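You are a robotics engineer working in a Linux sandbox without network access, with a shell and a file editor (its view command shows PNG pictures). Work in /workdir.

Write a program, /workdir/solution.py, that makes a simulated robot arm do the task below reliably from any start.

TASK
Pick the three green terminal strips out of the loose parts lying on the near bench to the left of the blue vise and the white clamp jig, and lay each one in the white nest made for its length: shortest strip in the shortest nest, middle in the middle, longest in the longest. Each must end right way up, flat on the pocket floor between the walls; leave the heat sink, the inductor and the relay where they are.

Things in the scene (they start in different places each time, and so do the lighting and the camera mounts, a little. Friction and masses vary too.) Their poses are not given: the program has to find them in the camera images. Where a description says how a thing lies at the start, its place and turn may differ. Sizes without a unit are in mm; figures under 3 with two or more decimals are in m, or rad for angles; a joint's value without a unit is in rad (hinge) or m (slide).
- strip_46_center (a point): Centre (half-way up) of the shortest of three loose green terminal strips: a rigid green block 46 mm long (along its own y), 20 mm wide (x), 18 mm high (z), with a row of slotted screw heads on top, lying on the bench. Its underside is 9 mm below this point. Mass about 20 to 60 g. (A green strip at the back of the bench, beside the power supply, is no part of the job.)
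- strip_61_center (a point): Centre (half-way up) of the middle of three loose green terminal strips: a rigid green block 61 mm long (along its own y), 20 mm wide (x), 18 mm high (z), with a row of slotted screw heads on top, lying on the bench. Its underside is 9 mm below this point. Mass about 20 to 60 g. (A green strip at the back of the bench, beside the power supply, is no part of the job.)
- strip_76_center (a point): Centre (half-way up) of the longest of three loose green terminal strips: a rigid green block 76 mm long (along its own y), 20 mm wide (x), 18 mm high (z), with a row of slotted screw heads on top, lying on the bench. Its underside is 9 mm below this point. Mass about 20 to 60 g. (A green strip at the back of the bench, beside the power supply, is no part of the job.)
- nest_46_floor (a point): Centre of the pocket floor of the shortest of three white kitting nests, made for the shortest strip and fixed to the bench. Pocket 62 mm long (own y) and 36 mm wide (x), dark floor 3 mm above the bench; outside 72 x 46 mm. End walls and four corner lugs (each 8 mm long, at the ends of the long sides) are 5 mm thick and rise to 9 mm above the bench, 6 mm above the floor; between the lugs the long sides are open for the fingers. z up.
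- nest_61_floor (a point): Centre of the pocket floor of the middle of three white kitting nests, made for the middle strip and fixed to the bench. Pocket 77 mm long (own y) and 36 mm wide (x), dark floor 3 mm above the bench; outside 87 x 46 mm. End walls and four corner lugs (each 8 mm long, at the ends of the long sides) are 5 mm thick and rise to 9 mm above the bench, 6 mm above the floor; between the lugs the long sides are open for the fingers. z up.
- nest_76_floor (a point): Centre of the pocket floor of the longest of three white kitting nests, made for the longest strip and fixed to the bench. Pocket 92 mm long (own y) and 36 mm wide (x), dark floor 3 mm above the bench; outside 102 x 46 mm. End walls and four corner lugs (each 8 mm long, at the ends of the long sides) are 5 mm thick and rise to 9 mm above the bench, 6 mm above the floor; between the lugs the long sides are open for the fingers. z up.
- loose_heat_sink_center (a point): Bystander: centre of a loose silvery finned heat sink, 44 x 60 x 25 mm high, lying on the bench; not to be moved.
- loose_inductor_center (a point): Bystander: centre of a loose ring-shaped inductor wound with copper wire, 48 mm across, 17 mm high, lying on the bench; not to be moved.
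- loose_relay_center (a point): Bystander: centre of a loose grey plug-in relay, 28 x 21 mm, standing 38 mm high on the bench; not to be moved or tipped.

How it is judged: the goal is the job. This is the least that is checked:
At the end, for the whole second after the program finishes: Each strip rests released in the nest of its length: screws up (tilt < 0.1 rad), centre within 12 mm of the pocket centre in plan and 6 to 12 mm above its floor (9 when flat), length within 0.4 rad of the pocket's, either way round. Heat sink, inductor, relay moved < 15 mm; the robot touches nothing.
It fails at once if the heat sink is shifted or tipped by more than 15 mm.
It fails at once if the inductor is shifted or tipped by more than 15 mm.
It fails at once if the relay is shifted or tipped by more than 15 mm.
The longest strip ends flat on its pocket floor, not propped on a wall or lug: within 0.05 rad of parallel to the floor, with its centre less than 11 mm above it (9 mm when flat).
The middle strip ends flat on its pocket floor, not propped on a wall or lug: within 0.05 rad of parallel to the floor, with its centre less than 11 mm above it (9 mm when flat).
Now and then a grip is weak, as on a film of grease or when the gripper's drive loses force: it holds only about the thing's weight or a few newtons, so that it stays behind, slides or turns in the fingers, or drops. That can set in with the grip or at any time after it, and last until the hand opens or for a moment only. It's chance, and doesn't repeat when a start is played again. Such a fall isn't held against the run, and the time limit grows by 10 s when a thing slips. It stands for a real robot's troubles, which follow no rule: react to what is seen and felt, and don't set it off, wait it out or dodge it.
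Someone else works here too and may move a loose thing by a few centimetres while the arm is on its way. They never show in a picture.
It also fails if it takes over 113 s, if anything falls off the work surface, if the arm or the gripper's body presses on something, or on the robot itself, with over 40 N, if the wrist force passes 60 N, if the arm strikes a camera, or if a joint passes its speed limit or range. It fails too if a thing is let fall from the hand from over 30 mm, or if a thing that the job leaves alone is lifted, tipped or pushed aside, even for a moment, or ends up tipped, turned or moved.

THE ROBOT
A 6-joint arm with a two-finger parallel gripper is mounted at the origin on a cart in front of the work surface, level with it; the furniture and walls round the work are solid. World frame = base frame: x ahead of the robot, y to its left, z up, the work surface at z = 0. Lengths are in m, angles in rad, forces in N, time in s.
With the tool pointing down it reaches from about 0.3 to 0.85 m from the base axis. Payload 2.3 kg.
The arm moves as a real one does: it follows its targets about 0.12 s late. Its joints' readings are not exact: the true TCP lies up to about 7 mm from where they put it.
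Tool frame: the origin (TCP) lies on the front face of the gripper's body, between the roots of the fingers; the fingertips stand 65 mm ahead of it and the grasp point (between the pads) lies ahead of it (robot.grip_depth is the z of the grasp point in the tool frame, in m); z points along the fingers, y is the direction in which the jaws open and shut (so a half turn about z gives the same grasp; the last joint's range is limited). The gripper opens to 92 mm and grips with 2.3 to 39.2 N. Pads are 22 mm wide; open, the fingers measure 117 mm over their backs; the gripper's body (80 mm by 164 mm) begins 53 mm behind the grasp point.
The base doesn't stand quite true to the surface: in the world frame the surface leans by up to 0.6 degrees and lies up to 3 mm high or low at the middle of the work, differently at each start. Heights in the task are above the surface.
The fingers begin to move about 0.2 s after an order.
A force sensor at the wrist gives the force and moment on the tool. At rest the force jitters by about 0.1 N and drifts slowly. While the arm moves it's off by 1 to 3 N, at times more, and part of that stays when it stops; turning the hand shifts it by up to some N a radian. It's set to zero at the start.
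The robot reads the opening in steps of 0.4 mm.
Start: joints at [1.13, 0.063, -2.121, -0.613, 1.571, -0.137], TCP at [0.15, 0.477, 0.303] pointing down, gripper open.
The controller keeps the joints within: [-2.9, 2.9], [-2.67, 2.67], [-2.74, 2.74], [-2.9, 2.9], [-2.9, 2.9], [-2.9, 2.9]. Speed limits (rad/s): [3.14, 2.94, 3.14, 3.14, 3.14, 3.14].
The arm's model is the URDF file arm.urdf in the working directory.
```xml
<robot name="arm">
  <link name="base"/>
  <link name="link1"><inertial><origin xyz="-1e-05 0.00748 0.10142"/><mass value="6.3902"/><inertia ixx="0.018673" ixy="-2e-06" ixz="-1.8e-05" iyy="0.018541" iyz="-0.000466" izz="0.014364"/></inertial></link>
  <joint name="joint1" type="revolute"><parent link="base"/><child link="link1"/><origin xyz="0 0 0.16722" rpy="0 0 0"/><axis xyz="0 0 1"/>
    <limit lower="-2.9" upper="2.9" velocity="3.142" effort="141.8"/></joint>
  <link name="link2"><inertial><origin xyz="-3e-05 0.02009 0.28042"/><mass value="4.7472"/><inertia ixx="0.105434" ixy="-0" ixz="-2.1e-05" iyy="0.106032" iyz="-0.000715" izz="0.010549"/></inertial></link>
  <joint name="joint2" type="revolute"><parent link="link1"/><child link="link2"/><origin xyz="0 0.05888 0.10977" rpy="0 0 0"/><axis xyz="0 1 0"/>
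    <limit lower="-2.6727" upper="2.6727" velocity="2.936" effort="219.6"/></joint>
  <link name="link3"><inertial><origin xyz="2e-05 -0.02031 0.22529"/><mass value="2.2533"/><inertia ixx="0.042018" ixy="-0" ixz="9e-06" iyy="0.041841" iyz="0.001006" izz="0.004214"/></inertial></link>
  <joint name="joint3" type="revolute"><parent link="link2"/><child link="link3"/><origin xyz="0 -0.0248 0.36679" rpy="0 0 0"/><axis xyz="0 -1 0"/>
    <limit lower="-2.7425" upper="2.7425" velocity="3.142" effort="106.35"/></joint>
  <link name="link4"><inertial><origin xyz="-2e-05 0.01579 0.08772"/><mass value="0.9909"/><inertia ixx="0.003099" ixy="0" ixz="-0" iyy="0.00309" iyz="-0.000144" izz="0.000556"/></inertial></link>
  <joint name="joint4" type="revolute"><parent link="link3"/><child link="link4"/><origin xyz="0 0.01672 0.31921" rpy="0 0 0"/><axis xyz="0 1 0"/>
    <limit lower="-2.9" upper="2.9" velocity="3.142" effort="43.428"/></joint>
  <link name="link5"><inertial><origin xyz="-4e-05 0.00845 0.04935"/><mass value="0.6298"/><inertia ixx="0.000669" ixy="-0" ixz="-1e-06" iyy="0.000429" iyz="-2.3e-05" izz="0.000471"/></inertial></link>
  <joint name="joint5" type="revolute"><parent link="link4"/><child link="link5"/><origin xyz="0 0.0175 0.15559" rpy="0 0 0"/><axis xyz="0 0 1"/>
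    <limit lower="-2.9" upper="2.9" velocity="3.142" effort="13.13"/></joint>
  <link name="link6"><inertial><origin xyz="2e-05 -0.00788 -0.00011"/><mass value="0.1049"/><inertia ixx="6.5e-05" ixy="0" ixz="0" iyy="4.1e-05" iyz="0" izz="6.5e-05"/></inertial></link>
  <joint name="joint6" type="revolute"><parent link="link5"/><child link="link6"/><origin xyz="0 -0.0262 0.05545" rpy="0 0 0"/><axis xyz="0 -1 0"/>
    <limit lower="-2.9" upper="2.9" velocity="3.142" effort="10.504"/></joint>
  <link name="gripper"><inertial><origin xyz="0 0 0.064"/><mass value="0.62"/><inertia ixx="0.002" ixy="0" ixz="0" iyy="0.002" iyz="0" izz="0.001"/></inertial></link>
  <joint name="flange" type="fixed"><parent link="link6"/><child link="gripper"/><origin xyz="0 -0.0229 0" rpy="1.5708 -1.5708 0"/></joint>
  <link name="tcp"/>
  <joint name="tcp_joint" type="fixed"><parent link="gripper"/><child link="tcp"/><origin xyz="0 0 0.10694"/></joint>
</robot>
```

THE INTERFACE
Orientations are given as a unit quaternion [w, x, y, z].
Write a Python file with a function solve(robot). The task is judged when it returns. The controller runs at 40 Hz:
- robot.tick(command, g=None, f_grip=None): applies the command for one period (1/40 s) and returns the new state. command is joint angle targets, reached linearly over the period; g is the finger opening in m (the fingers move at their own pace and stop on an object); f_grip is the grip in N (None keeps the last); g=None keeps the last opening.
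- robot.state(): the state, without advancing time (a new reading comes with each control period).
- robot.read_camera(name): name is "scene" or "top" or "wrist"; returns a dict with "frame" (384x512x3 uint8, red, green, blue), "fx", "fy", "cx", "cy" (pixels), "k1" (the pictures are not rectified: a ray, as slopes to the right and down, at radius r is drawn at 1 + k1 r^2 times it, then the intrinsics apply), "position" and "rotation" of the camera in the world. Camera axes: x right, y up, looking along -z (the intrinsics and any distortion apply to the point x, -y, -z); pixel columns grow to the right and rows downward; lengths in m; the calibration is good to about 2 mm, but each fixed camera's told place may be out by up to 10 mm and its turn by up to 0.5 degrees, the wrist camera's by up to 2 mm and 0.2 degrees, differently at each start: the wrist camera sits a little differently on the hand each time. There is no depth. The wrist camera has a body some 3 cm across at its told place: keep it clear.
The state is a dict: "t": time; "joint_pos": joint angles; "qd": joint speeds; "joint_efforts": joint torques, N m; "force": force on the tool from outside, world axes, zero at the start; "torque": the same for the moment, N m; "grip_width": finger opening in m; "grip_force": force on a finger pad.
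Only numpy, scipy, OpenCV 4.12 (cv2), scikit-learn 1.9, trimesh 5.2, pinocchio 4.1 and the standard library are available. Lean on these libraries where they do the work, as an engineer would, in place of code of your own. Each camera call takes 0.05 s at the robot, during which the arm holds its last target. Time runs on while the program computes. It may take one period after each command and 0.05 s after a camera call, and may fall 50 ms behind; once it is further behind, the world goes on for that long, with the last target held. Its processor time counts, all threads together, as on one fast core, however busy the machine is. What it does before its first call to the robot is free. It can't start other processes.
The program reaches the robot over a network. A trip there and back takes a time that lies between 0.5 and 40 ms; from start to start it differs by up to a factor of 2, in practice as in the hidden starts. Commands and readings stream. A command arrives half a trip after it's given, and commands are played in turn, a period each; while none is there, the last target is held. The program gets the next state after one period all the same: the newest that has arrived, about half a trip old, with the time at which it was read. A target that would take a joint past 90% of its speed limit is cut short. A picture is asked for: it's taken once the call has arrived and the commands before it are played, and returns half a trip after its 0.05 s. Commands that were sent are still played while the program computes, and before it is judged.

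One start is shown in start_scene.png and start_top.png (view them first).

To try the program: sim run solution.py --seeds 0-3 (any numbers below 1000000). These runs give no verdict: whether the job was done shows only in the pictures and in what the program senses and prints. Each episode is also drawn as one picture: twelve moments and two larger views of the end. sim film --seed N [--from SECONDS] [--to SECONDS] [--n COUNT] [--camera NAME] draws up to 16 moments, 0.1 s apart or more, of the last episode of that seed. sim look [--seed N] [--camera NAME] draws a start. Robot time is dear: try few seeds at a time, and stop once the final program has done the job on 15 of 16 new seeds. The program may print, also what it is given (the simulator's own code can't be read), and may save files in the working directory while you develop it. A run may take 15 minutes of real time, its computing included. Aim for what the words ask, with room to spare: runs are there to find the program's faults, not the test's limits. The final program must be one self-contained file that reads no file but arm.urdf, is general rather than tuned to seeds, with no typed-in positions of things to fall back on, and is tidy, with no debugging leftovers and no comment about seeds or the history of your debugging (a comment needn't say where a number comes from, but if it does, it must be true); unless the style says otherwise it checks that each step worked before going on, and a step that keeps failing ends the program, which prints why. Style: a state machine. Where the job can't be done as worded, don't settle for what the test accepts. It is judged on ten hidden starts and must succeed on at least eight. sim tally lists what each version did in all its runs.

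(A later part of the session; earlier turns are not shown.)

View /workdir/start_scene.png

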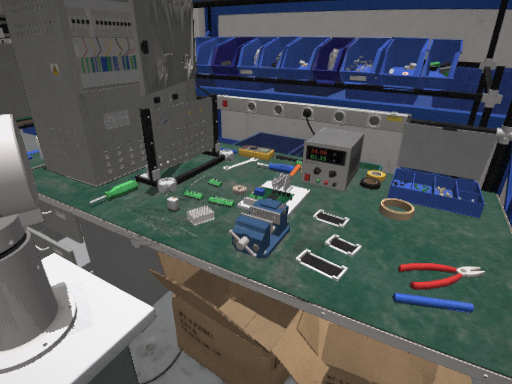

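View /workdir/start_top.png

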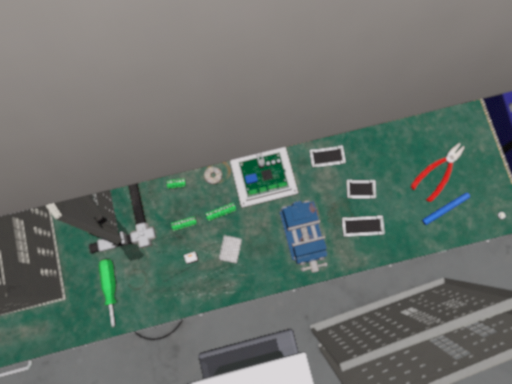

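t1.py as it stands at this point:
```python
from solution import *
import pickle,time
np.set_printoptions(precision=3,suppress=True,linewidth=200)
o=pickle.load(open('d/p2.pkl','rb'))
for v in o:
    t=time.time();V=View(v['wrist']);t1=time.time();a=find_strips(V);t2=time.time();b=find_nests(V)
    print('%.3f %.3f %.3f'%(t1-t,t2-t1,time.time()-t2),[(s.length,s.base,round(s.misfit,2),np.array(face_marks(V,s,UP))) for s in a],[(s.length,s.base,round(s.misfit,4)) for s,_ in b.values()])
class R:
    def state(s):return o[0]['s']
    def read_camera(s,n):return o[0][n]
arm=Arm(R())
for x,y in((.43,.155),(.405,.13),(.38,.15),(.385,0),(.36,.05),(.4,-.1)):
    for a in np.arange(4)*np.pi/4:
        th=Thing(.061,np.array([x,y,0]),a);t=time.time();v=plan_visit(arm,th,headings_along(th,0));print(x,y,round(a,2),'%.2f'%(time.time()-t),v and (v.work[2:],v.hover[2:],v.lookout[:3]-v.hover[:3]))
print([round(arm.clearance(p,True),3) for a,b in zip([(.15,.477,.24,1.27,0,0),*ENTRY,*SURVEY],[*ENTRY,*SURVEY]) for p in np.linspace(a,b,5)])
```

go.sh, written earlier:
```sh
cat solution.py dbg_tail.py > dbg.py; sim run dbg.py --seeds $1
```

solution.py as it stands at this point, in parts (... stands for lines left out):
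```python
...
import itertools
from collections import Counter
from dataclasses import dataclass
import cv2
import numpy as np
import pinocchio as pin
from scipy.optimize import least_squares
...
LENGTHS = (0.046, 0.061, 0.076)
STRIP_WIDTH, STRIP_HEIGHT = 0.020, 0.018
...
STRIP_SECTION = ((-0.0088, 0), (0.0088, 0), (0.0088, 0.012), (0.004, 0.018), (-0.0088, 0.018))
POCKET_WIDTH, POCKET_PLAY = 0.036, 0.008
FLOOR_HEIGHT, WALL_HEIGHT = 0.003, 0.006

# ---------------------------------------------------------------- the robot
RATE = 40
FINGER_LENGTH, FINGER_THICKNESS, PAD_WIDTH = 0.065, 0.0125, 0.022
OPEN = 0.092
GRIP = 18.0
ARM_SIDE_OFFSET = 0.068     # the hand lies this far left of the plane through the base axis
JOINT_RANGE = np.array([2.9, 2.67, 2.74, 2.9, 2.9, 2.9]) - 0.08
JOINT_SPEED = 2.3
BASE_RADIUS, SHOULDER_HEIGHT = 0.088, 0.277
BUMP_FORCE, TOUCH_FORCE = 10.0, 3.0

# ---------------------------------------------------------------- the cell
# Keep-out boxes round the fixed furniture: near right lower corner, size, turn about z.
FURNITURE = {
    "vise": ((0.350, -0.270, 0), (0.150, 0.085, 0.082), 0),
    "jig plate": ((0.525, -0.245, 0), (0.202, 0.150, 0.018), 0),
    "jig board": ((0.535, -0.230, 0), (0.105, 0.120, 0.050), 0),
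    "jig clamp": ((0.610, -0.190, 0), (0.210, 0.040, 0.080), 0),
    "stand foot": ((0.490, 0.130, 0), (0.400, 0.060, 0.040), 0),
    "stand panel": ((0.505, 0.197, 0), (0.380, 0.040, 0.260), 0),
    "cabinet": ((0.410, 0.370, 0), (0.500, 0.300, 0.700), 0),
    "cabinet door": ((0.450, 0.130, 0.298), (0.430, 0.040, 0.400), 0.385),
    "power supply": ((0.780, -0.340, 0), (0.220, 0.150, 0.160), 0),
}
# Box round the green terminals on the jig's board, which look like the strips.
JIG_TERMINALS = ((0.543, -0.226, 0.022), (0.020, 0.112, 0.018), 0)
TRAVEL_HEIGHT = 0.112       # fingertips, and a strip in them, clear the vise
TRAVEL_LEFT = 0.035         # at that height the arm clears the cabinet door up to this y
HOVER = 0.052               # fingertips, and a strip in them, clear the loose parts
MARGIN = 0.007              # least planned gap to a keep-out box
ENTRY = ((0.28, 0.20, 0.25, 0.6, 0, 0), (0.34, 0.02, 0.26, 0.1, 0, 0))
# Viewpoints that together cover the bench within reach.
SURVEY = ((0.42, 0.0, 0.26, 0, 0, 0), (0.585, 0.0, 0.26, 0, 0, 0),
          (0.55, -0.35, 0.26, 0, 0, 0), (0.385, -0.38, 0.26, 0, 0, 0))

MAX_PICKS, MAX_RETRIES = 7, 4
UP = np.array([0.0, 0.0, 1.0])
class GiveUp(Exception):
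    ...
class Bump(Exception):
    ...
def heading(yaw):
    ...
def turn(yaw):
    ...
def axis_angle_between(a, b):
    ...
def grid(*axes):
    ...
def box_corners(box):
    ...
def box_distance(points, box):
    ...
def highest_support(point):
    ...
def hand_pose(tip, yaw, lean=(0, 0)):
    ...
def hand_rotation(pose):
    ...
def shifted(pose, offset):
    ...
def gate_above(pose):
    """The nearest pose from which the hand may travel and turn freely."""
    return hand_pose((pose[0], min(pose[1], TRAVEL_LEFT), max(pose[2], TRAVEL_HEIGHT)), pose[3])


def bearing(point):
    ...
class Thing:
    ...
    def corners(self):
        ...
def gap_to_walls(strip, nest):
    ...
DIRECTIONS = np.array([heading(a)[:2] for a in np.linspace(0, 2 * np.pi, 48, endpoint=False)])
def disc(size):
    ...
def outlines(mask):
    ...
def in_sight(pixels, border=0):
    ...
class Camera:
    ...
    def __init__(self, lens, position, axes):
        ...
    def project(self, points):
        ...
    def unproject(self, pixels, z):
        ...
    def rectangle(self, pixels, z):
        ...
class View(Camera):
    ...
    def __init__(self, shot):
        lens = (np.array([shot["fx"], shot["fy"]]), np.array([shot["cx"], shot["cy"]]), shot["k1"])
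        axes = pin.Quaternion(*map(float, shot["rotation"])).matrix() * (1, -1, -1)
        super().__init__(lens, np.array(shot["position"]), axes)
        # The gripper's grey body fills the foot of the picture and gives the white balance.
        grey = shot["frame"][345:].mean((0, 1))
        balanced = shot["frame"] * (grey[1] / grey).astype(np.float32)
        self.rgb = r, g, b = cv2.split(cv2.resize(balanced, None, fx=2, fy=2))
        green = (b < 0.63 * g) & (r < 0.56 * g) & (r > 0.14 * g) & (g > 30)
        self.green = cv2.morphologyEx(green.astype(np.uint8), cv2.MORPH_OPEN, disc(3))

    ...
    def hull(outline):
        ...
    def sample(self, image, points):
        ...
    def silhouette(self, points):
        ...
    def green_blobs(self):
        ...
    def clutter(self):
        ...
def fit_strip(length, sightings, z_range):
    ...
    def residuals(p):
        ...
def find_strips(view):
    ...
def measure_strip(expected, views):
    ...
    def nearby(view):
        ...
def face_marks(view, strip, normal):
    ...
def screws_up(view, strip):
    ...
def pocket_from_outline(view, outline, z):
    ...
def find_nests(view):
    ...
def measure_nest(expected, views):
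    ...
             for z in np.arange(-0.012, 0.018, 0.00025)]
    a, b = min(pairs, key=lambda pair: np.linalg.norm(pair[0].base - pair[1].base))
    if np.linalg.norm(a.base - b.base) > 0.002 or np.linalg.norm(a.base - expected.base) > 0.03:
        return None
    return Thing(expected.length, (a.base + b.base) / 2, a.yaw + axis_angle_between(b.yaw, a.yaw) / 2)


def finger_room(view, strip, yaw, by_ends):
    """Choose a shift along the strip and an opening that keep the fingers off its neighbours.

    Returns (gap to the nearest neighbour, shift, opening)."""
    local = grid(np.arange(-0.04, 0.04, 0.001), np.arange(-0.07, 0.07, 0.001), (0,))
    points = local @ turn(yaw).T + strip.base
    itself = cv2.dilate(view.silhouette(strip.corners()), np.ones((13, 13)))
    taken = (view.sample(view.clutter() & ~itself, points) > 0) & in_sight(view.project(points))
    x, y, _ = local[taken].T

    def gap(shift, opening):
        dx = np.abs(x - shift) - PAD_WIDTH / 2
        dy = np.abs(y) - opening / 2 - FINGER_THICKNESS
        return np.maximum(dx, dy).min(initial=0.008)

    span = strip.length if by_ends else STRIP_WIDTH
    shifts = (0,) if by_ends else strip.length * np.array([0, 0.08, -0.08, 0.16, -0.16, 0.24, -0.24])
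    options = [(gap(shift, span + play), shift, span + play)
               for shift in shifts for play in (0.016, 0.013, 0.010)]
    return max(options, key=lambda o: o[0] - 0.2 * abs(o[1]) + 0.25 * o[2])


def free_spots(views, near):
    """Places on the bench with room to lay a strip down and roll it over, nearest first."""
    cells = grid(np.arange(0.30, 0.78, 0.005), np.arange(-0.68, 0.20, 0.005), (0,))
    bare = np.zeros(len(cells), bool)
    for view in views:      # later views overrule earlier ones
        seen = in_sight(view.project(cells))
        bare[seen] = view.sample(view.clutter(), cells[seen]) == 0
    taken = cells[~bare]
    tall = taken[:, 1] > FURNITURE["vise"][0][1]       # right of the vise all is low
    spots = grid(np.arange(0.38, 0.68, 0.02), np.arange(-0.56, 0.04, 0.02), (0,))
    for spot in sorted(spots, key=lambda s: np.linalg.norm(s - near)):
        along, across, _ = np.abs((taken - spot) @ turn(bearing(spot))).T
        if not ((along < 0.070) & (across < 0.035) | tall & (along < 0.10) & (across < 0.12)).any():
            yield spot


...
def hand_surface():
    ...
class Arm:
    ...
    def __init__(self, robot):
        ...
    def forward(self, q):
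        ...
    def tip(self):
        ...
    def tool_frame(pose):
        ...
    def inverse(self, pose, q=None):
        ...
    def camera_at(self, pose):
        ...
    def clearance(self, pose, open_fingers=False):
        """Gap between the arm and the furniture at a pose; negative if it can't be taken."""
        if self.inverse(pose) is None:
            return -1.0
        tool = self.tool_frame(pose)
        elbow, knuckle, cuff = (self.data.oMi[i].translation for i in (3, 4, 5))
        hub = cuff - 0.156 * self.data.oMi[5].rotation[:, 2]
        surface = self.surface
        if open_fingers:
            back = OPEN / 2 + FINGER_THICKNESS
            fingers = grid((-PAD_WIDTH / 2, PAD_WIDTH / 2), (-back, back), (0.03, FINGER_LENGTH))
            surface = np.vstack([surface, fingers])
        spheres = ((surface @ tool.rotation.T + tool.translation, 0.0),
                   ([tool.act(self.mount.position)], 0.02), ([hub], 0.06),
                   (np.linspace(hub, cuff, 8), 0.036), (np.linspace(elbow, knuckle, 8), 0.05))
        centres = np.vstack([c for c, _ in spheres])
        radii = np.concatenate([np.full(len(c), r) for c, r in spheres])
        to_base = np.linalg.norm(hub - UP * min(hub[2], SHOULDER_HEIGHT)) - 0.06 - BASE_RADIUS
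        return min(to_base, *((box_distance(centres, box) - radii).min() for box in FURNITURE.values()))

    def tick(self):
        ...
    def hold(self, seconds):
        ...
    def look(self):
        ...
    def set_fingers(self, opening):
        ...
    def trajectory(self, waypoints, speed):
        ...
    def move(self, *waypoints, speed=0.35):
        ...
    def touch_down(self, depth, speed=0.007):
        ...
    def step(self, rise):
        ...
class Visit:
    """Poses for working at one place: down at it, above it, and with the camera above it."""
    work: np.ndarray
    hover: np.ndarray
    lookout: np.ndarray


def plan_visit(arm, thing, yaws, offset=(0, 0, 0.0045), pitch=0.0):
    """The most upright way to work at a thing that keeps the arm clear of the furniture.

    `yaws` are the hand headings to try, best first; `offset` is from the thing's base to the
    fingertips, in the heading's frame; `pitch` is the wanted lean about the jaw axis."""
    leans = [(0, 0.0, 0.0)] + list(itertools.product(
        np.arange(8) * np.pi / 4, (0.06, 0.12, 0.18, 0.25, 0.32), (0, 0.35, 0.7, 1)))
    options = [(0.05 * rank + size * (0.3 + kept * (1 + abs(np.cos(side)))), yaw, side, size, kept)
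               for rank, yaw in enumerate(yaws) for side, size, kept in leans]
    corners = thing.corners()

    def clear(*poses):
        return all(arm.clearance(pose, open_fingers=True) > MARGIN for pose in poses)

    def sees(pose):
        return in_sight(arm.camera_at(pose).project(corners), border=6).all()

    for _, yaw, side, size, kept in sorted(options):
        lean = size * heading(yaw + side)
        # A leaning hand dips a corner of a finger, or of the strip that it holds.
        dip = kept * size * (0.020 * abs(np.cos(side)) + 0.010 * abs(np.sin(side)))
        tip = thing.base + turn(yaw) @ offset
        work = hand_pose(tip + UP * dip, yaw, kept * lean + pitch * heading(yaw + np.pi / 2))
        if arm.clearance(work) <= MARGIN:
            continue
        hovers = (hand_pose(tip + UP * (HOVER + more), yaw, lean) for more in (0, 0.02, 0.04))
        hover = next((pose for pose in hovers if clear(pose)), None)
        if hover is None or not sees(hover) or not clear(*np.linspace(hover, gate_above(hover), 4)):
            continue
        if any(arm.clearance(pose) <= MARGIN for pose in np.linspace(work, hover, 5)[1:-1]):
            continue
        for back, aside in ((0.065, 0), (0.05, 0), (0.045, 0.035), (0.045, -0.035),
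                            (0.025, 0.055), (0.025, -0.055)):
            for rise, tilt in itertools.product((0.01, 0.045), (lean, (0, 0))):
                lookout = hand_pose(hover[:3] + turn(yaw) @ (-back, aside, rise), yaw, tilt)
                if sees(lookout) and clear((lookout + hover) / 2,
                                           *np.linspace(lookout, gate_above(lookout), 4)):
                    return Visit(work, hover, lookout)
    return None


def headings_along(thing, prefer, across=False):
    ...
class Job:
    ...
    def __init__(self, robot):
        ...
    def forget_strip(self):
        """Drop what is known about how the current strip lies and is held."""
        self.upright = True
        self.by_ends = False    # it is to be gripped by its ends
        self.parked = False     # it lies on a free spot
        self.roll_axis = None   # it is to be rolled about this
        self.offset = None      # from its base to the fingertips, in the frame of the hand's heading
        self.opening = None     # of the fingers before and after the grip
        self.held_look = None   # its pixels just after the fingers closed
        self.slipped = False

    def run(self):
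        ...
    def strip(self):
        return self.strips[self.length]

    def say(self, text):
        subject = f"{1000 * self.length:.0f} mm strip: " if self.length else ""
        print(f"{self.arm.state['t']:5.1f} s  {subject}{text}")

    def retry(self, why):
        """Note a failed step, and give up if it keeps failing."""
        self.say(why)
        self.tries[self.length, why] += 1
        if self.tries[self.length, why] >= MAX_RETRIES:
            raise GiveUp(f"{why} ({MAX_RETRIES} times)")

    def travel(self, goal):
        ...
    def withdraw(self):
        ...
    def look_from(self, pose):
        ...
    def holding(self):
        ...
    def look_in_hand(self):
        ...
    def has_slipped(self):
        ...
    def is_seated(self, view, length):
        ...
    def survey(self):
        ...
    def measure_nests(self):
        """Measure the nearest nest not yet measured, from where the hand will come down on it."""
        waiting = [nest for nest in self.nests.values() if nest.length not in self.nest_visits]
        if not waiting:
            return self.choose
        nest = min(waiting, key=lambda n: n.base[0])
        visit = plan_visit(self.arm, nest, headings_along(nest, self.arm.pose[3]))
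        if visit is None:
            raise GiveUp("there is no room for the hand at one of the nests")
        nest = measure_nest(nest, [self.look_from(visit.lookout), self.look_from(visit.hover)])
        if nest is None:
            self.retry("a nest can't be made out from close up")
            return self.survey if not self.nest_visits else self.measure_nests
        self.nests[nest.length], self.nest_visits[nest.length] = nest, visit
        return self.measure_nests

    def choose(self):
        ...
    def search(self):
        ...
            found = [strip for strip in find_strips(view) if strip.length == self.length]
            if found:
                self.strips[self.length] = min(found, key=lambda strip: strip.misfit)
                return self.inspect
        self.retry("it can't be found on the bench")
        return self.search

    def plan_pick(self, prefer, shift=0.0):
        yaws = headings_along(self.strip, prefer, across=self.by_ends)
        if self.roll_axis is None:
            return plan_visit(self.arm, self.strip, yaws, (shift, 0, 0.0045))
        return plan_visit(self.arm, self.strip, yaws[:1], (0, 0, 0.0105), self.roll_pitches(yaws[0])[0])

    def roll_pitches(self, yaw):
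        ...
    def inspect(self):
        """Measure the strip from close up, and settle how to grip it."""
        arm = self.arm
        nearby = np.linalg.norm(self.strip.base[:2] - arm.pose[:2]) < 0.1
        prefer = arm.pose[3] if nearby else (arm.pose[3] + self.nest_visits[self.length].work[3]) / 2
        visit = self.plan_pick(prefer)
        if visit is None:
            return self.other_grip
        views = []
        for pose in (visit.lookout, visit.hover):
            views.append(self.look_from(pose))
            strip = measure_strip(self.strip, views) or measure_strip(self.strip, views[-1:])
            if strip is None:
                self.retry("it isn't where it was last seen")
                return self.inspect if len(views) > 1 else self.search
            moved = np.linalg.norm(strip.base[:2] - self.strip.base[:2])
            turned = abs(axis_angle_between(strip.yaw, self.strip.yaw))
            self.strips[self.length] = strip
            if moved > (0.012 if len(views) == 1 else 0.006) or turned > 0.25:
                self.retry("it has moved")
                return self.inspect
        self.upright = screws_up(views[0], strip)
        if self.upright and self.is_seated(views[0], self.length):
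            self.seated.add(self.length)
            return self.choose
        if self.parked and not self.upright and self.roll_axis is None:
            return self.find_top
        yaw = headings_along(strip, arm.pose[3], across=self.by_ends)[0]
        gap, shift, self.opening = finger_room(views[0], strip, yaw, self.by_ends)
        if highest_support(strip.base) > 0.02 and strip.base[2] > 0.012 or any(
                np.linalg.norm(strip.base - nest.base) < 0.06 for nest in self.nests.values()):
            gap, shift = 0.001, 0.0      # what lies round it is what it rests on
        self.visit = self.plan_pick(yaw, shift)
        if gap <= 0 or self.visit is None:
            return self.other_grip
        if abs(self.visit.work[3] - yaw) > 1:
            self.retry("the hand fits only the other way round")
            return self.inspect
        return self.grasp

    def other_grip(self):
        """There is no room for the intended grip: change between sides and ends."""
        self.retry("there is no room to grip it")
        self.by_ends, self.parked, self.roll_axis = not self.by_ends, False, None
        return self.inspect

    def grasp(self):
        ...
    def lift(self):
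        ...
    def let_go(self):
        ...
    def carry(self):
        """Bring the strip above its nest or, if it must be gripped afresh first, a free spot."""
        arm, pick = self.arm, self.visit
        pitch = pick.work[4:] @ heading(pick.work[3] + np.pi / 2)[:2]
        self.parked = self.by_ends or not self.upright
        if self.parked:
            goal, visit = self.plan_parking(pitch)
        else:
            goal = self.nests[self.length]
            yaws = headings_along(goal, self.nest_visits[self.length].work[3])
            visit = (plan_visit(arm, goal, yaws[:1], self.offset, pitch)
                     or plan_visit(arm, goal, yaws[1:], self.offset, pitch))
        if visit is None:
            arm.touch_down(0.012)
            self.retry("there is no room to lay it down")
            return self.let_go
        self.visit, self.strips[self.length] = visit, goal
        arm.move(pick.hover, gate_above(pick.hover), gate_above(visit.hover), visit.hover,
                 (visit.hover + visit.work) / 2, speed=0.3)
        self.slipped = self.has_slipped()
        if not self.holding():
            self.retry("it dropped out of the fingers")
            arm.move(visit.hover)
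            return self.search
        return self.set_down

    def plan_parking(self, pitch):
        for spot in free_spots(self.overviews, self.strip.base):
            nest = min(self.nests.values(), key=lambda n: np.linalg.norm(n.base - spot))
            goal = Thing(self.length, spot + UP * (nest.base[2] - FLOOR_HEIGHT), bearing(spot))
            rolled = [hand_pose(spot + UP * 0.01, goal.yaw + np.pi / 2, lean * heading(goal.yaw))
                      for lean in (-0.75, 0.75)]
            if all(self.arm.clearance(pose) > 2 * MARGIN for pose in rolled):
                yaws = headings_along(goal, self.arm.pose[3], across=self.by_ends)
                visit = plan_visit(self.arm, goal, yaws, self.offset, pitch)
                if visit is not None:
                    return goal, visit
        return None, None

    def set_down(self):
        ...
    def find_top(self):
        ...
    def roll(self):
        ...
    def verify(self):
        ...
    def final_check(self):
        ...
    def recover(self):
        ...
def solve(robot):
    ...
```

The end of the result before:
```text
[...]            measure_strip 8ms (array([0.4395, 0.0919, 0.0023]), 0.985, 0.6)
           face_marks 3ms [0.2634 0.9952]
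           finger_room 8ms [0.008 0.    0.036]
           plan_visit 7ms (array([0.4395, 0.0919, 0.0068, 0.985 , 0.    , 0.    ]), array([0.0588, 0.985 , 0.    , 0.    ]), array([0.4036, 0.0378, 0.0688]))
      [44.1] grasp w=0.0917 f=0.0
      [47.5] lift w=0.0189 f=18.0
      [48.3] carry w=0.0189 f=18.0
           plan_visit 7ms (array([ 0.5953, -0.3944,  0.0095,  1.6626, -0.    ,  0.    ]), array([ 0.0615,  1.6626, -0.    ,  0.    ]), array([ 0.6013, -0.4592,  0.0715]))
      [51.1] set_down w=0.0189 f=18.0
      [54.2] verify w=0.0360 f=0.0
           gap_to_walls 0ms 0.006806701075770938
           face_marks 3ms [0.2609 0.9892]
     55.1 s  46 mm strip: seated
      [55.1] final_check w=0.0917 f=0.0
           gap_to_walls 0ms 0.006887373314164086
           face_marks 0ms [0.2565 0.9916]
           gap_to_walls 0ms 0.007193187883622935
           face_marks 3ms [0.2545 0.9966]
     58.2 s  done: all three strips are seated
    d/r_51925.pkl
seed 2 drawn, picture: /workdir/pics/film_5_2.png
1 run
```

```bash
cd /workdir; cat > shots.py <<'E'
import sys,pickle,cv2,numpy as np
S,log=pickle.load(open(sys.argv[1],'rb'));a,b=map(float,sys.argv[2:4]);out=[]
for tag,t,c in S:
    if a<=t<=b:
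        im=c['frame'][:330,:,::-1].copy();cv2.putText(im,'%s %.1f'%(tag,t),(5,20),0,.6,(0,255,255),2);out.append(im)
out=out[:20]
while len(out)%4: out.append(0*out[0])
cv2.imwrite('m.png',np.vstack([np.hstack(out[i:i+4]) for i in range(0,len(out),4)]))
E
python shots.py d/r_51925.pkl 12 41
```

View /workdir/pics/film_5_2.png

View /workdir/m.png

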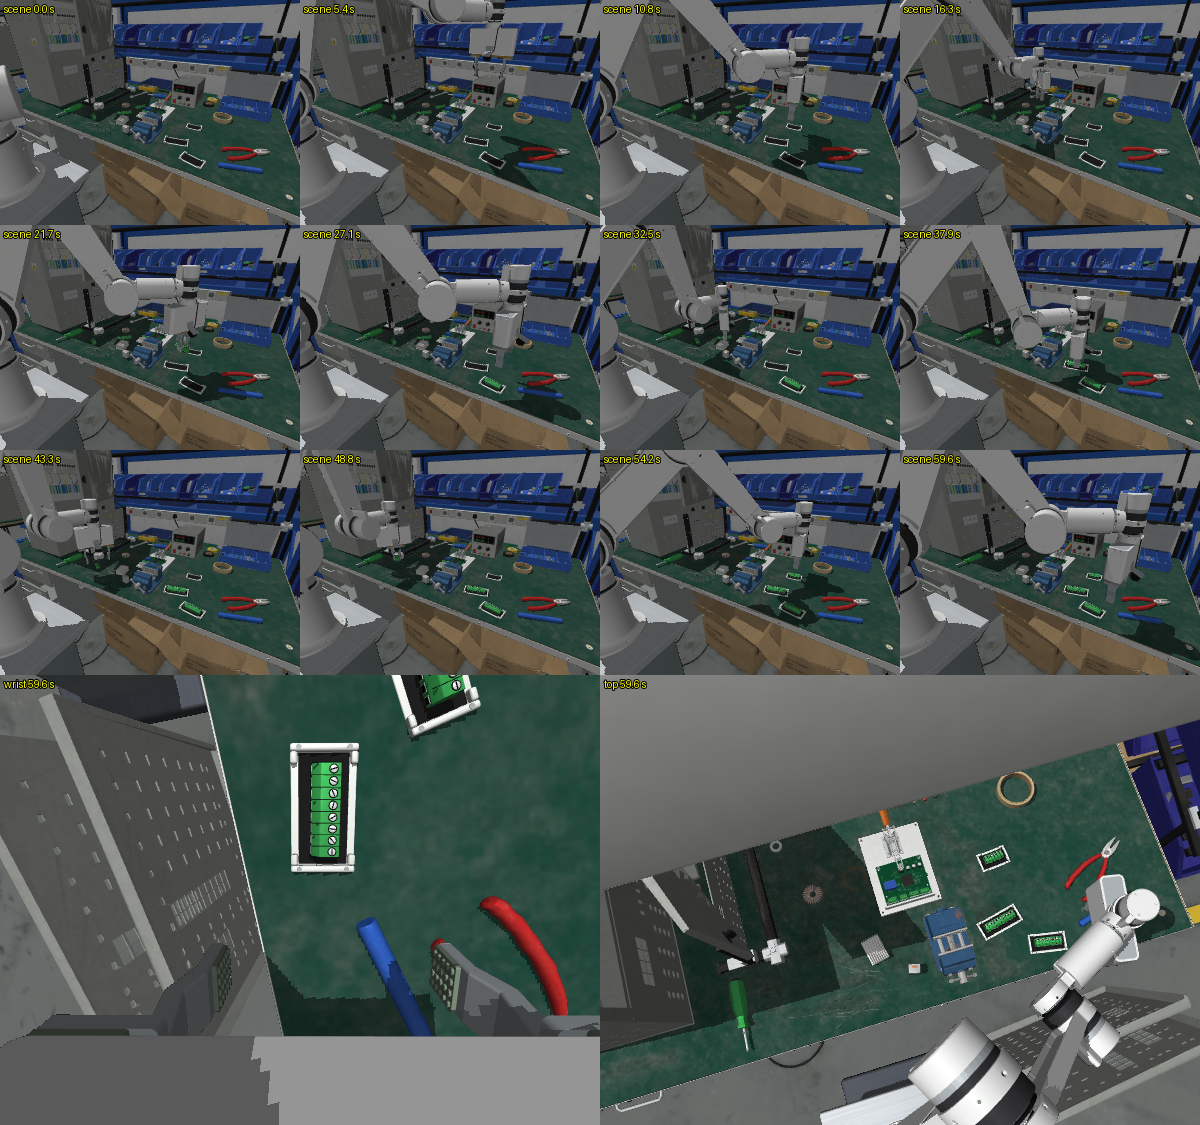

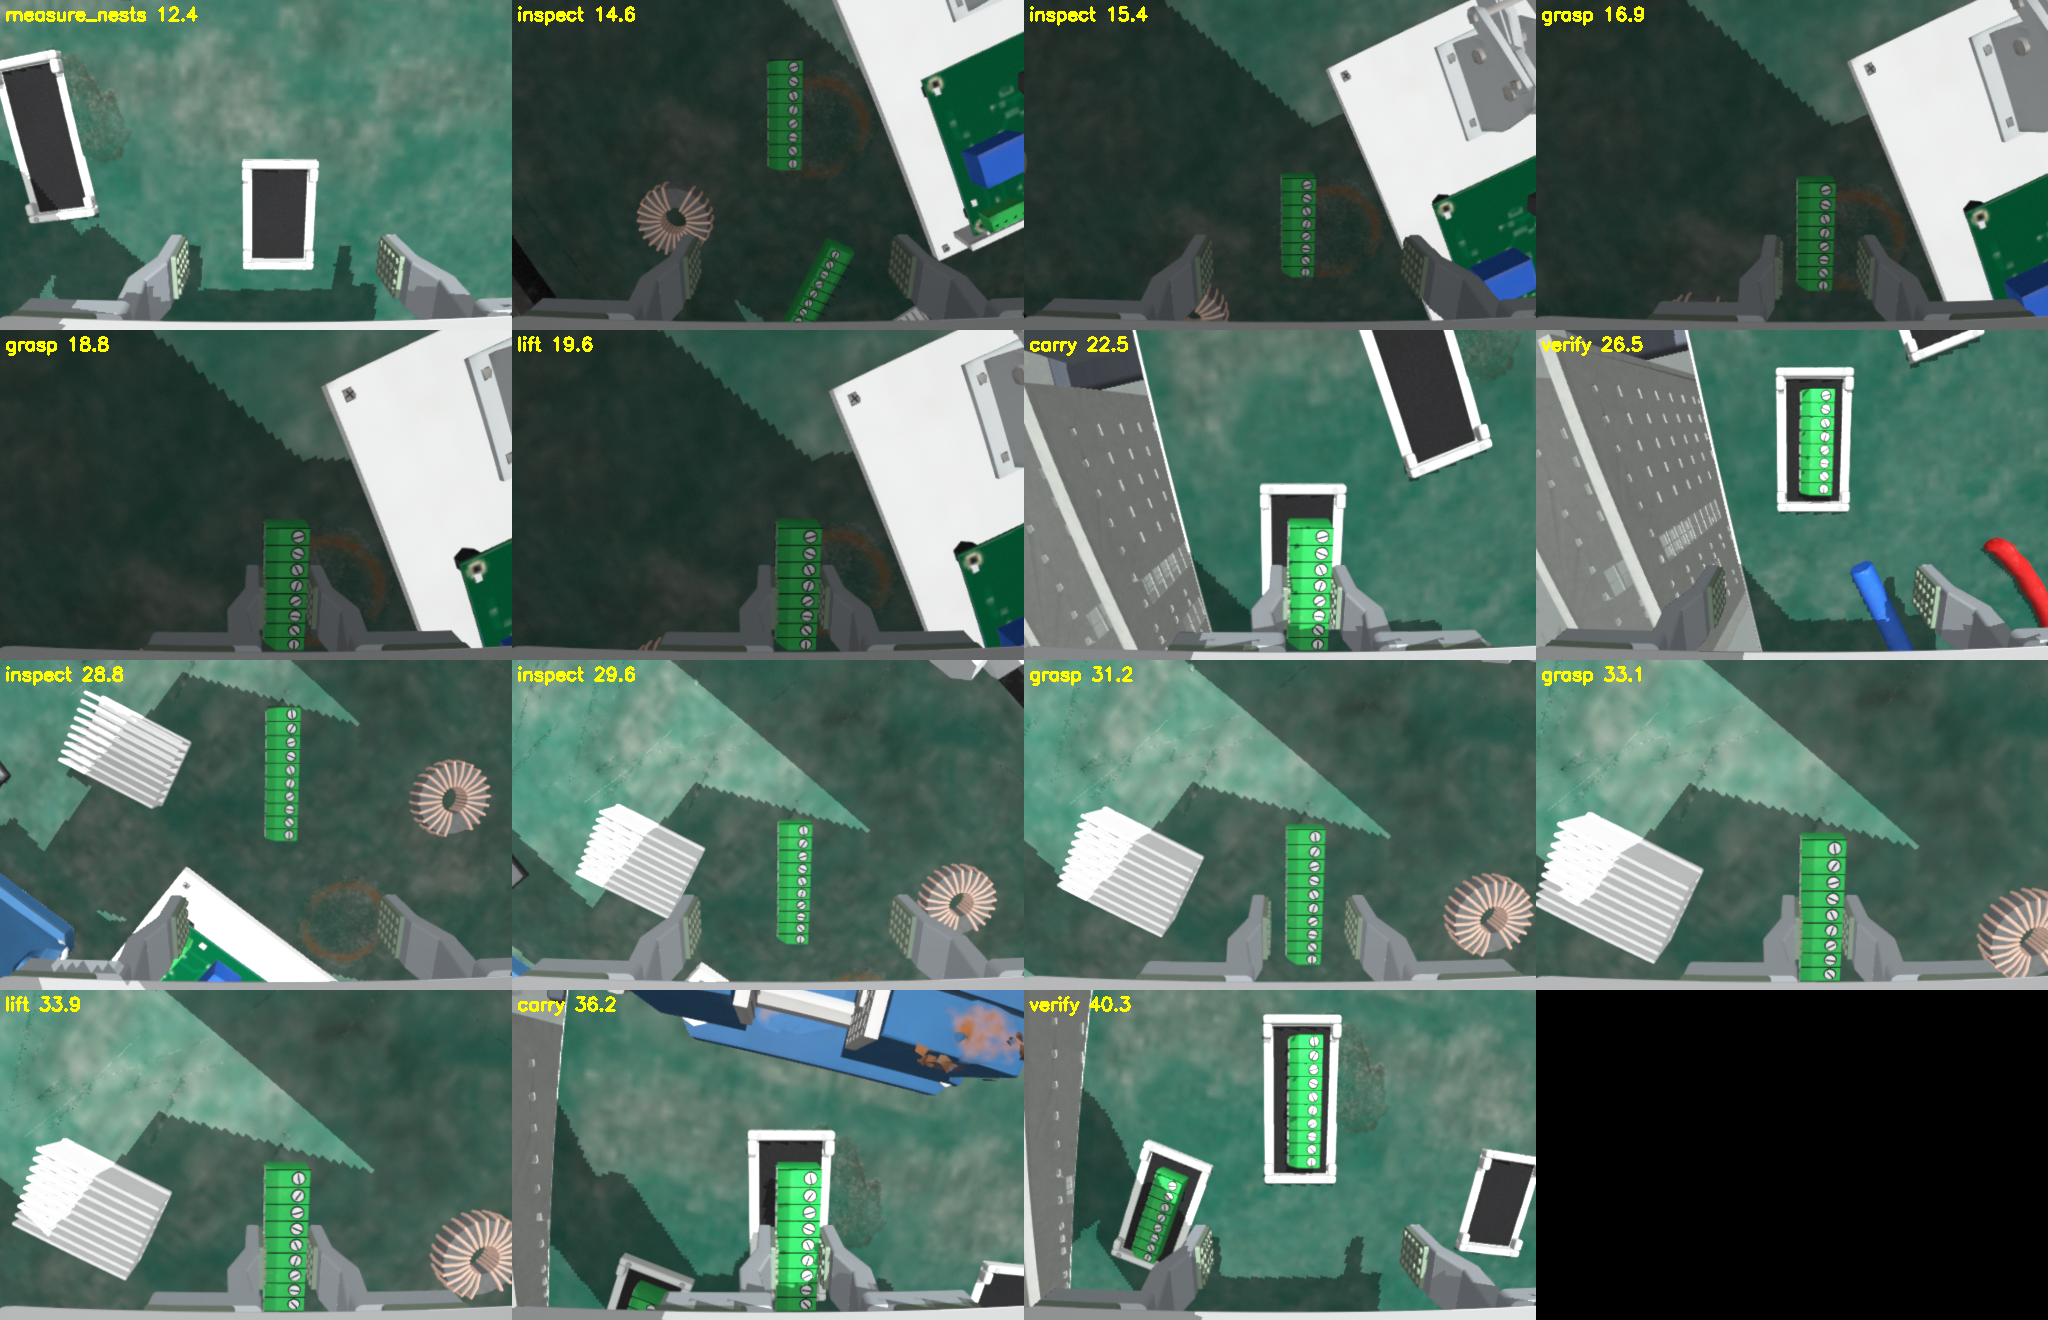

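```bash
cd /workdir; cat > ed.py <<'E'
s=open('solution.py').read()
def rep(a,b):
    global s
    assert s.count(a)==1,a
    s=s.replace(a,b)
def save(): open('solution.py','w').write(s)
E
python - <<'E'
from ed import *
rep("2.9, 2.9, 2.9]) - 0.08","2.9, 2.9, 2.9]) - 0.04")
rep('''HOVER = 0.052 ''','''TRAVEL_NEAR = 0.39          # and the elbow stays within its range beyond this x
HOVER = 0.052 ''')
rep('''    return hand_pose((pose[0], min(pose[1], TRAVEL_LEFT), max(pose[2], TRAVEL_HEIGHT)), pose[3])''','''    tip = max(pose[0], TRAVEL_NEAR), min(pose[1], TRAVEL_LEFT), max(pose[2], TRAVEL_HEIGHT)
    return hand_pose(tip, pose[3])''')
rep("(0.025, 0.055), (0.025, -0.055)):","(0.025, 0.055), (0.025, -0.055), (0, 0.04), (0, -0.04)):")
rep("itertools.product((0.01, 0.045), (lean","itertools.product((0.01, 0.045, 0.07), (lean")
rep('''        self.green = cv2''','''        green |= (g > 245) & (g - b > 45) & (g - b > b - r)     # overexposed
        self.green = cv2''')
save()
E
python t1.py | tail -25 | cut -c1-60 | grep None; sh go.sh 10-14 > log.txt; grep -v '^           ' log.txt | grep -v '^      \['
```

```text
seed 10: ran (58.56 s, 0.1 s of it while the program computed)
  peaks (forces smoothed over 0.04 s; joint_speed as a share of its limit): {'wrist_N': 4.46, 'joint_speed': 0.67}
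  printed:
     26.2 s  76 mm strip: seated
     40.4 s  46 mm strip: seated
     54.4 s  61 mm strip: seated
     57.2 s  done: all three strips are seated
    d/r_37804.pkl
seed 11: ran (57.74 s)
  peaks (forces smoothed over 0.04 s; joint_speed as a share of its limit): {'wrist_N': 4.94, 'joint_speed': 0.72}
  printed:
     25.4 s  46 mm strip: seated
     39.5 s  76 mm strip: seated
     53.4 s  61 mm strip: seated
     56.4 s  done: all three strips are seated
    d/r_51658.pkl
seed 12: ran (56.83 s, 0.11 s of it while the program computed)
  peaks (forces smoothed over 0.04 s; joint_speed as a share of its limit): {'wrist_N': 4.85, 'joint_speed': 0.69}
  printed:
     25.4 s  76 mm strip: seated
     38.4 s  46 mm strip: seated
     52.2 s  61 mm strip: seated
     55.5 s  done: all three strips are seated
    d/r_79488.pkl
seed 13: ran (58.69 s)
  peaks (forces smoothed over 0.04 s; joint_speed as a share of its limit): {'wrist_N': 4.95, 'joint_speed': 0.63}; upsets: ['strip_46 was moved 32 mm at 1.6 s']
  printed:
     26.8 s  61 mm strip: seated
     40.7 s  46 mm strip: seated
     54.5 s  76 mm strip: seated
     57.4 s  done: all three strips are seated
    d/r_8282.pkl
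seed 14: ran (58.35 s)
  peaks (forces smoothed over 0.04 s; joint_speed as a share of its limit): {'wrist_N': 6.79, 'joint_speed': 0.68}
  printed:
     25.9 s  76 mm strip: seated
     39.7 s  61 mm strip: seated
     54.0 s  46 mm strip: seated
     57.0 s  done: all three strips are seated
    d/r_23921.pkl
seed 10 drawn, picture: /workdir/pics/film_10_10.png
seed 11 drawn, picture: /workdir/pics/film_10_11.png
seed 12 drawn, picture: /workdir/pics/film_10_12.png
seed 13 drawn, picture: /workdir/pics/film_10_13.png
seed 14 drawn, picture: /workdir/pics/film_10_14.png
5 run
```

```bash
cd /workdir; cat > inj_tail.py <<'E'

_tick=Arm.tick
def _inj(self):
    n=getattr(self,'n',0)
    if self.robot.tag=='carry' and n<10 and (n>0 or self.pose[1]<DROP_Y):
        self.n=n+1; self.state=self.robot.tick(self.q,0.026,GRIP)
    else: _tick(self)
Arm.tick=_inj
_choose=Job.choose
Job.choose=lambda self: None if self.seated else _choose(self)
E
cat > inj.sh <<'E'
(cat solution.py dbg_tail.py inj_tail.py; echo "DROP_Y=$2") > inj.py; sim run inj.py --seeds $1 | sed -n '1,2p;/carry/,$p'
E
sh inj.sh 10 -0.2
```

```text
seed 10: ran (26.28 s, 0.68 s of it while the program computed)
  peaks (forces smoothed over 0.04 s; joint_speed as a share of its limit): {'wrist_N': 1.59, 'joint_speed': 0.67}
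      [19.6] carry w=0.0189 f=17.9
           plan_visit 7ms (array([ 0.4079, -0.407 ,  0.0111,  1.5062,  0.    ,  0.    ]), array([0.0631, 1.5062, 0.    , 0.    ]), array([ 0.4037, -0.4719,  0.0731]))
     22.4 s  76 mm strip: it dropped out of the fingers
      [22.9] search w=0.0004 f=0.0
      [24.4] inspect w=0.0917 f=0.0
           plan_visit 181ms None
     24.4 s  76 mm strip: there is no room to grip it
      [24.4] inspect w=0.0917 f=0.0
           plan_visit 189ms None
     24.4 s  76 mm strip: there is no room to grip it
      [24.4] inspect w=0.0917 f=0.0
           plan_visit 182ms None
     24.4 s  76 mm strip: there is no room to grip it
      [24.4] inspect w=0.0917 f=0.0
           plan_visit 175ms None
     24.4 s  76 mm strip: there is no room to grip it
     24.4 s  76 mm strip: giving up: there is no room to grip it (4 times)
    d/r_37804.pkl
seed 10 drawn, picture: /workdir/pics/film_11_10.png
1 run
```

```bash
cd /workdir; python shots.py d/r_37804.pkl 22 41; cp d/r_37804.pkl d/drop1.pkl; python -c "
from solution import *
import pickle
S,_=pickle.load(open('d/drop1.pkl','rb'));print(find_strips(View(S[-1][2])))"
```

View /workdir/m.png

```text
[Thing(length=0.061, base=array([ 0.51051544, -0.27540538,  0.06081343]), yaw=np.float64(4.695340248019453), misfit=np.float64(0.880559621251572)), Thing(length=0.076, base=array([ 0.52106318, -0.25822536, -0.00353677]), yaw=np.float64(4.696449766433396), misfit=np.float64(0.19260094235285177))]
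```

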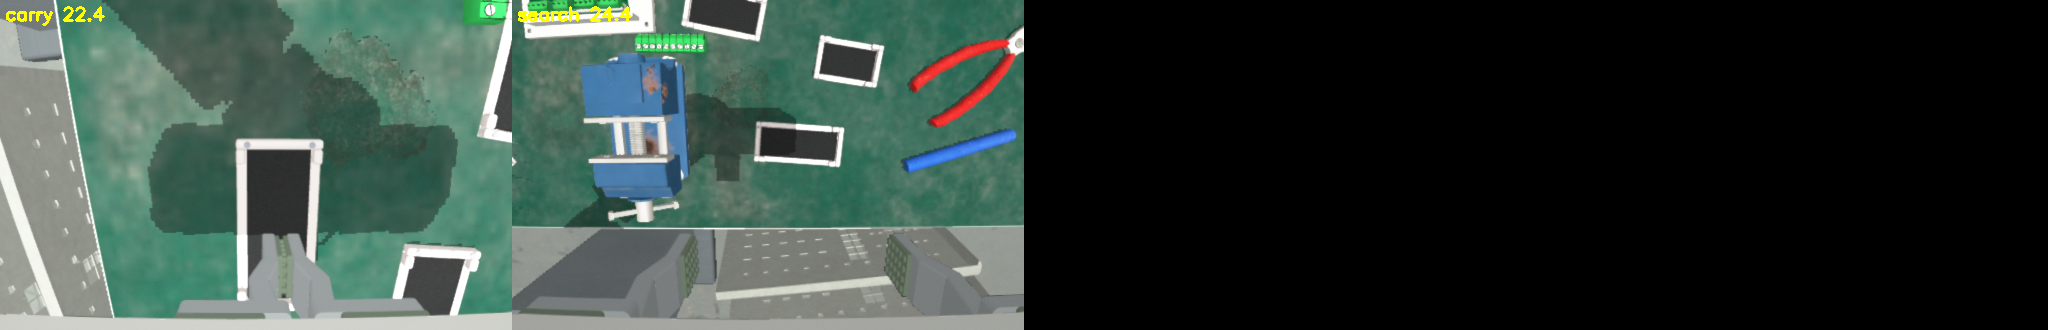

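```bash
cd /workdir; python - <<'E'
from ed import *
rep('''# Box round the green terminals''','''# The layer in which the loose parts may stand. Only the fingers enter it.
PARTS_LAYER = ((0.300, -0.185, 0), (0.480, 0.400, 0.038), 0)
# Box round the green terminals''')
rep('''        surface = self.surface
''','''        surface = self.surface
        to_parts = box_distance(surface @ tool.rotation.T + tool.translation, PARTS_LAYER).min()
''')
rep('''        return min(to_base, *((box_distance(centres, box) - radii).min() for box in FURNITURE.values()))''','''        to_furniture = min((box_distance(centres, box) - radii).min() for box in FURNITURE.values())
        return min(to_base, to_parts, to_furniture)''')
rep('"""Gap between the arm and the furniture at a pose; negative if it can\'t be taken."""','"""Gap between the arm and its surroundings at a pose; negative if it can\'t be taken."""')
rep('''def free_spots(views, near):
    """Places on the bench with''','''def free_spots(views, near):
    """Places beside the nests with''')
rep("np.arange(-0.68, 0.20, 0.005)","np.arange(-0.68, -0.25, 0.005)")
rep('''    tall = taken[:, 1] > FURNITURE["vise"][0][1]       # right of the vise all is low
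''','')
rep("np.arange(0.38, 0.68, 0.02), np.arange(-0.56, 0.04, 0.02)","np.arange(0.38, 0.72, 0.01), np.arange(-0.58, -0.34, 0.01)")
rep(" | tall & (along < 0.10) & (across < 0.12)).any()",").any()")
rep("def finger_room(view, strip, yaw, by_ends):","def finger_room(view, strip, yaw, by_ends, wanted):")
rep("Returns (gap to the nearest neighbour, shift, opening).","The shift is near the wanted one. Returns (gap to the nearest neighbour, shift, opening).")
rep("np.arange(-0.04, 0.04, 0.001), np.arange(-0.07","np.arange(-0.055, 0.055, 0.001), np.arange(-0.07")
rep('''    shifts = (0,) if by_ends else strip.length * np.array([0, 0.08, -0.08, 0.16, -0.16, 0.24, -0.24])
''','''    limit = 0.0 if by_ends else strip.length / 2 - 0.004
    shifts = (wanted + strip.length * np.linspace(-0.24, 0.24, 7)).clip(-limit, limit)
''')
rep("abs(o[1]) + 0.25","abs(o[1] - wanted) + 0.25")
rep("def plan_visit(arm, thing, yaws, offset=(0, 0, 0.0045), pitch=0.0):","def plan_visit(arm, thing, approaches, pitch=0.0):")
rep('''    `yaws` are the hand headings to try, best first; `offset` is from the thing's base to the
    fingertips, in the heading's frame; `pitch` is the wanted lean about the jaw axis."""''','''    `approaches` are (hand heading, offset of the fingertips from the thing's base), best first;
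    `pitch` is the wanted lean about the jaw axis."""''')
rep('''    leans = [(0, 0.0, 0.0)] + list(itertools.product(
        np.arange(8) * np.pi / 4, (0.06, 0.12, 0.18, 0.25, 0.32), (0, 0.35, 0.7, 1)))
    options = [(0.05 * rank + size * (0.3 + kept * (1 + abs(np.cos(side)))), yaw, side, size, kept)
               for rank, yaw in enumerate(yaws) for side, size, kept in leans]
''','''    # A lean has an axis (from the hand's heading), a size aloft, and a share kept at the work.
    leans = [(0, 0.0, 0.0),
             *itertools.product(np.arange(8) * np.pi / 4, (0.06, 0.12, 0.18, 0.25, 0.32), (0, 0.35, 0.7, 1)),
             *itertools.product(np.radians((65, 90, 115, -65, -90, -115)), (0.42, 0.52), (1,))]
    options = [(0.05 * rank + size * (0.3 + kept * (1 + abs(np.cos(side)))), rank, side, size, kept)
               for rank in range(len(approaches)) for side, size, kept in leans]
''')
rep('''    for _, yaw, side, size, kept in sorted(options):
''','''    for _, rank, side, size, kept in sorted(options):
        yaw, offset = approaches[rank]
''')
rep("tip = thing.base + turn(yaw) @ offset","tip = thing.base + offset")
rep("for more in (0, 0.02, 0.04))","for more in (0, 0.02, 0.04, 0.06))")
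rep('''        self.parked = False ''','''        self.off_centre = np.zeros(3)   # it is to be gripped this far from its centre
        self.parked = False ''')
rep('''        visit = plan_visit(self.arm, nest, headings_along(nest, self.arm.pose[3]))
''','''        yaws = headings_along(nest, self.arm.pose[3])
        visit = plan_visit(self.arm, nest, [(yaw, UP * TIP_HEIGHT) for yaw in yaws])
''')
rep('''MARGIN = 0.007 ''','''TIP_HEIGHT = 0.0045         # of the fingertips above the underside of a gripped strip
MARGIN = 0.007 ''')
rep('''    def plan_pick(self, prefer, shift=0.0):''','''    def plan_pick(self, prefer, off_centre):''')
rep('''            return plan_visit(self.arm, self.strip, yaws, (shift, 0, 0.0045))
        return plan_visit(self.arm, self.strip, yaws[:1], (0, 0, 0.0105), self.roll_pitches(yaws[0])[0])
''','''            return plan_visit(self.arm, self.strip, [(yaw, off_centre + UP * TIP_HEIGHT) for yaw in yaws])
        return plan_visit(self.arm, self.strip, [(yaws[0], UP * 0.0105)], self.roll_pitches(yaws[0])[0])

    def plan_place(self, goal, yaws, pitch):
        return plan_visit(self.arm, goal, [(yaw, turn(yaw) @ self.offset) for yaw in yaws], pitch)
''')
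rep("visit = self.plan_pick(prefer)","visit = self.plan_pick(prefer, self.off_centre)")
rep("finger_room(views[0], strip, yaw, self.by_ends)","finger_room(views[0], strip, yaw, self.by_ends,\n                                               self.off_centre @ heading(yaw))")
rep("gap, shift = 0.001, 0.0      #","gap = 0.001     #")
rep("self.plan_pick(yaw, shift)","self.plan_pick(yaw, shift * heading(yaw))")
rep('''change between sides and ends."""
        self.retry("there is no room to grip it")
        self.by_ends, self.parked, self.roll_axis = not self.by_ends, False, None
''','''try by the ends, then near one end or the other."""
        kind = self.retry("there is no room to grip it", limit=8) % 4
        along = heading(axis_angle_between(self.strip.yaw, 0))
        self.off_centre = (0, 0, 1, -1)[kind] * (self.length / 2 - 0.008) * along
        self.by_ends, self.parked, self.roll_axis = kind == 1, False, None
''')
rep('''    def retry(self, why):
        """Note a failed step, and give up if it keeps failing."""''','''    def retry(self, why, limit=MAX_RETRIES):
        """Note a failed step and return how often it has failed; give up at the limit."""''')
rep('''>= MAX_RETRIES:
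            raise GiveUp(f"{why} ({MAX_RETRIES} times)")
''','''>= limit:
            raise GiveUp(f"{why} ({limit} times)")
        return self.tries[self.length, why]
''')
rep("self.parked = self.by_ends or not self.upright","self.parked = self.by_ends or self.off_centre.any() or not self.upright")
rep('''            visit = (plan_visit(arm, goal, yaws[:1], self.offset, pitch)
                     or plan_visit(arm, goal, yaws[1:], self.offset, pitch))''','''            visit = self.plan_place(goal, yaws[:1], pitch) or self.plan_place(goal, yaws[1:], pitch)''')
rep("visit = plan_visit(self.arm, goal, yaws, self.offset, pitch)","visit = self.plan_place(goal, yaws, pitch)")
save()
E
cat > t2.py <<'E'
from solution import *
import pickle,glob
np.set_printoptions(precision=3,suppress=True,linewidth=200)
o=pickle.load(open('d/p2.pkl','rb'))
class R:
    def state(s):return o[0]['s']
    def read_camera(s,n):return o[0][n]
S,_=pickle.load(open('d/drop1.pkl','rb'));V=View(S[-1][2]);print(face_marks(V,find_strips(V)[1],UP))
for f in glob.glob('d/r_*'):
    S,_=pickle.load(open(f,'rb'));j=Job(R());j.overviews=[View(s[2]) for s in S[1:5]];j.nests={k:v[0] for V in j.overviews for k,v in find_nests(V).items()}
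    j.length=.076;j.strips={.076:Thing(.076,np.array([.5,-.2,0]),0)};j.offset=UP*.0045
    print(len(list(free_spots(j.overviews,j.strip.base))),j.plan_parking(0)[0])
E
python t2.py; sh inj.sh 10 -0.2
```

```text
(np.float64(0.31395918367346937), np.float32(0.9932788))
142 Thing(length=0.076, base=array([ 0.53, -0.45,  0.  ]), yaw=np.float64(-0.8019064876825632), misfit=0.0)
76 Thing(length=0.076, base=array([ 0.38, -0.45,  0.  ]), yaw=np.float64(-0.9852478534177683), misfit=0.0)
117 Thing(length=0.076, base=array([ 0.51, -0.49,  0.  ]), yaw=np.float64(-0.8616968795529193), misfit=0.0)
139 Thing(length=0.076, base=array([ 0.62, -0.42,  0.  ]), yaw=np.float64(-0.6863391114926931), misfit=0.0)
142 Thing(length=0.076, base=array([ 0.52, -0.47,  0.  ]), yaw=np.float64(-0.8321030667686382), misfit=0.0)
97 Thing(length=0.076, base=array([ 0.38, -0.45,  0.  ]), yaw=np.float64(-0.9852478534177683), misfit=0.0)
seed 10: ran (45.25 s, 1.48 s of it while the program computed)
  peaks (forces smoothed over 0.04 s; joint_speed as a share of its limit): {'wrist_N': 19.18, 'joint_speed': 0.67}
      [19.6] carry w=0.0189 f=18.0
           plan_visit 7ms (array([ 0.4079, -0.407 ,  0.0111,  1.5062,  0.    ,  0.    ]), array([0.0631, 1.5062, 0.    , 0.    ]), array([ 0.4037, -0.4719,  0.0731]))
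     22.4 s  76 mm strip: it dropped out of the fingers
      [22.9] search w=0.0004 f=0.0
      [24.4] inspect w=0.0917 f=0.0
           plan_visit 187ms None
     24.4 s  76 mm strip: there is no room to grip it
      [24.4] inspect w=0.0917 f=0.0
           plan_visit 187ms None
     24.4 s  76 mm strip: there is no room to grip it
      [24.4] inspect w=0.0917 f=0.0
           plan_visit 183ms None
     24.4 s  76 mm strip: there is no room to grip it
      [24.4] inspect w=0.0917 f=0.0
           plan_visit 167ms (array([ 0.517 , -0.2923,  0.0027,  1.5409,  0.4198, -0.0125]), array([ 0.0505,  1.5409,  0.4198, -0.0125]), array([ 0.5151, -0.3573,  0.0605]))
           measure_strip 8ms (array([ 0.517 , -0.2659,  0.    ]), 4.69, 0.33)
           measure_strip 11ms (array([ 0.5169, -0.2672,  0.0025]), 4.686, 0.57)
           face_marks 0ms [0.2697 1.0295]
           finger_room 7ms [-0.0085 -0.03    0.03  ]
           plan_visit 155ms (array([ 0.5161, -0.2972,  0.0102,  1.5447,  0.3199, -0.0084]), array([ 0.059 ,  1.5447,  0.3199, -0.0084]), array([ 0.5144, -0.3621,  0.069 ]))
     27.7 s  76 mm strip: there is no room to grip it
      [27.7] inspect w=0.0917 f=0.0
           plan_visit 199ms (array([ 0.5169, -0.2672,  0.0161, -1.5969,  0.4769,  0.2074]), array([ 0.079 , -1.5969,  0.4769,  0.2074]), array([ 0.5186, -0.2022,  0.124 ]))
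           measure_strip 8ms (array([ 0.5198, -0.2636,  0.0049]), 4.676, 0.3)
           measure_strip 8ms (array([ 0.5195, -0.2632,  0.0043]), 4.671, 0.99)
           face_marks 4ms [0.2731 1.0361]
           finger_room 7ms [-0.007   0.0122  0.033 ]
           plan_visit 171ms (array([ 0.519 , -0.2754,  0.0156, -1.6124,  0.2355,  0.2167]), array([ 0.0808, -1.6124,  0.2355,  0.2167]), array([ 0.5217, -0.2105,  0.0908]))
     32.0 s  76 mm strip: there is no room to grip it
      [32.0] inspect w=0.0917 f=0.0
           plan_visit 183ms (array([ 0.5195, -0.2632,  0.0156, -0.0416,  0.2355,  0.2167]), array([ 0.0608, -0.0416,  0.2355,  0.2167]), array([ 0.4545, -0.2605,  0.1058]))
           measure_strip 7ms (array([ 0.5164, -0.2646,  0.0047]), 4.675, 0.31)
           measure_strip 12ms (array([ 0.5157, -0.2649,  0.0085]), 1.537, 1.06)
           face_marks 3ms [0.2604 0.9074]
           finger_room 11ms [ 0.002 -0.     0.092]
           plan_visit 166ms (array([ 0.5157, -0.2649,  0.0162, -0.0342,  0.011 ,  0.3198]), array([ 0.065 , -0.0342,  0.011 ,  0.3198]), array([ 0.4507, -0.2626,  0.135 ]))
      [36.4] grasp w=0.0917 f=0.0
      [39.9] lift w=0.0761 f=19.8
     40.6 s  76 mm strip: the hand bumped into something during lift
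      [40.6] recover w=0.0761 f=20.5
     42.1 s  76 mm strip: the hand bumped into something during recover
      [42.1] recover w=0.0917 f=2.8
     42.7 s  76 mm strip: the hand bumped into something during recover
      [42.7] recover w=0.0917 f=2.9
     43.3 s  76 mm strip: the hand bumped into something during recover
      [43.3] recover w=0.0917 f=2.8
     43.9 s  76 mm strip: the hand bumped into something during recover
     43.9 s  76 mm strip: giving up: the hand bumped into something during recover (4 times)
    d/r_37804.pkl
seed 10 drawn, picture: /workdir/pics/film_12_10.png
1 run
```

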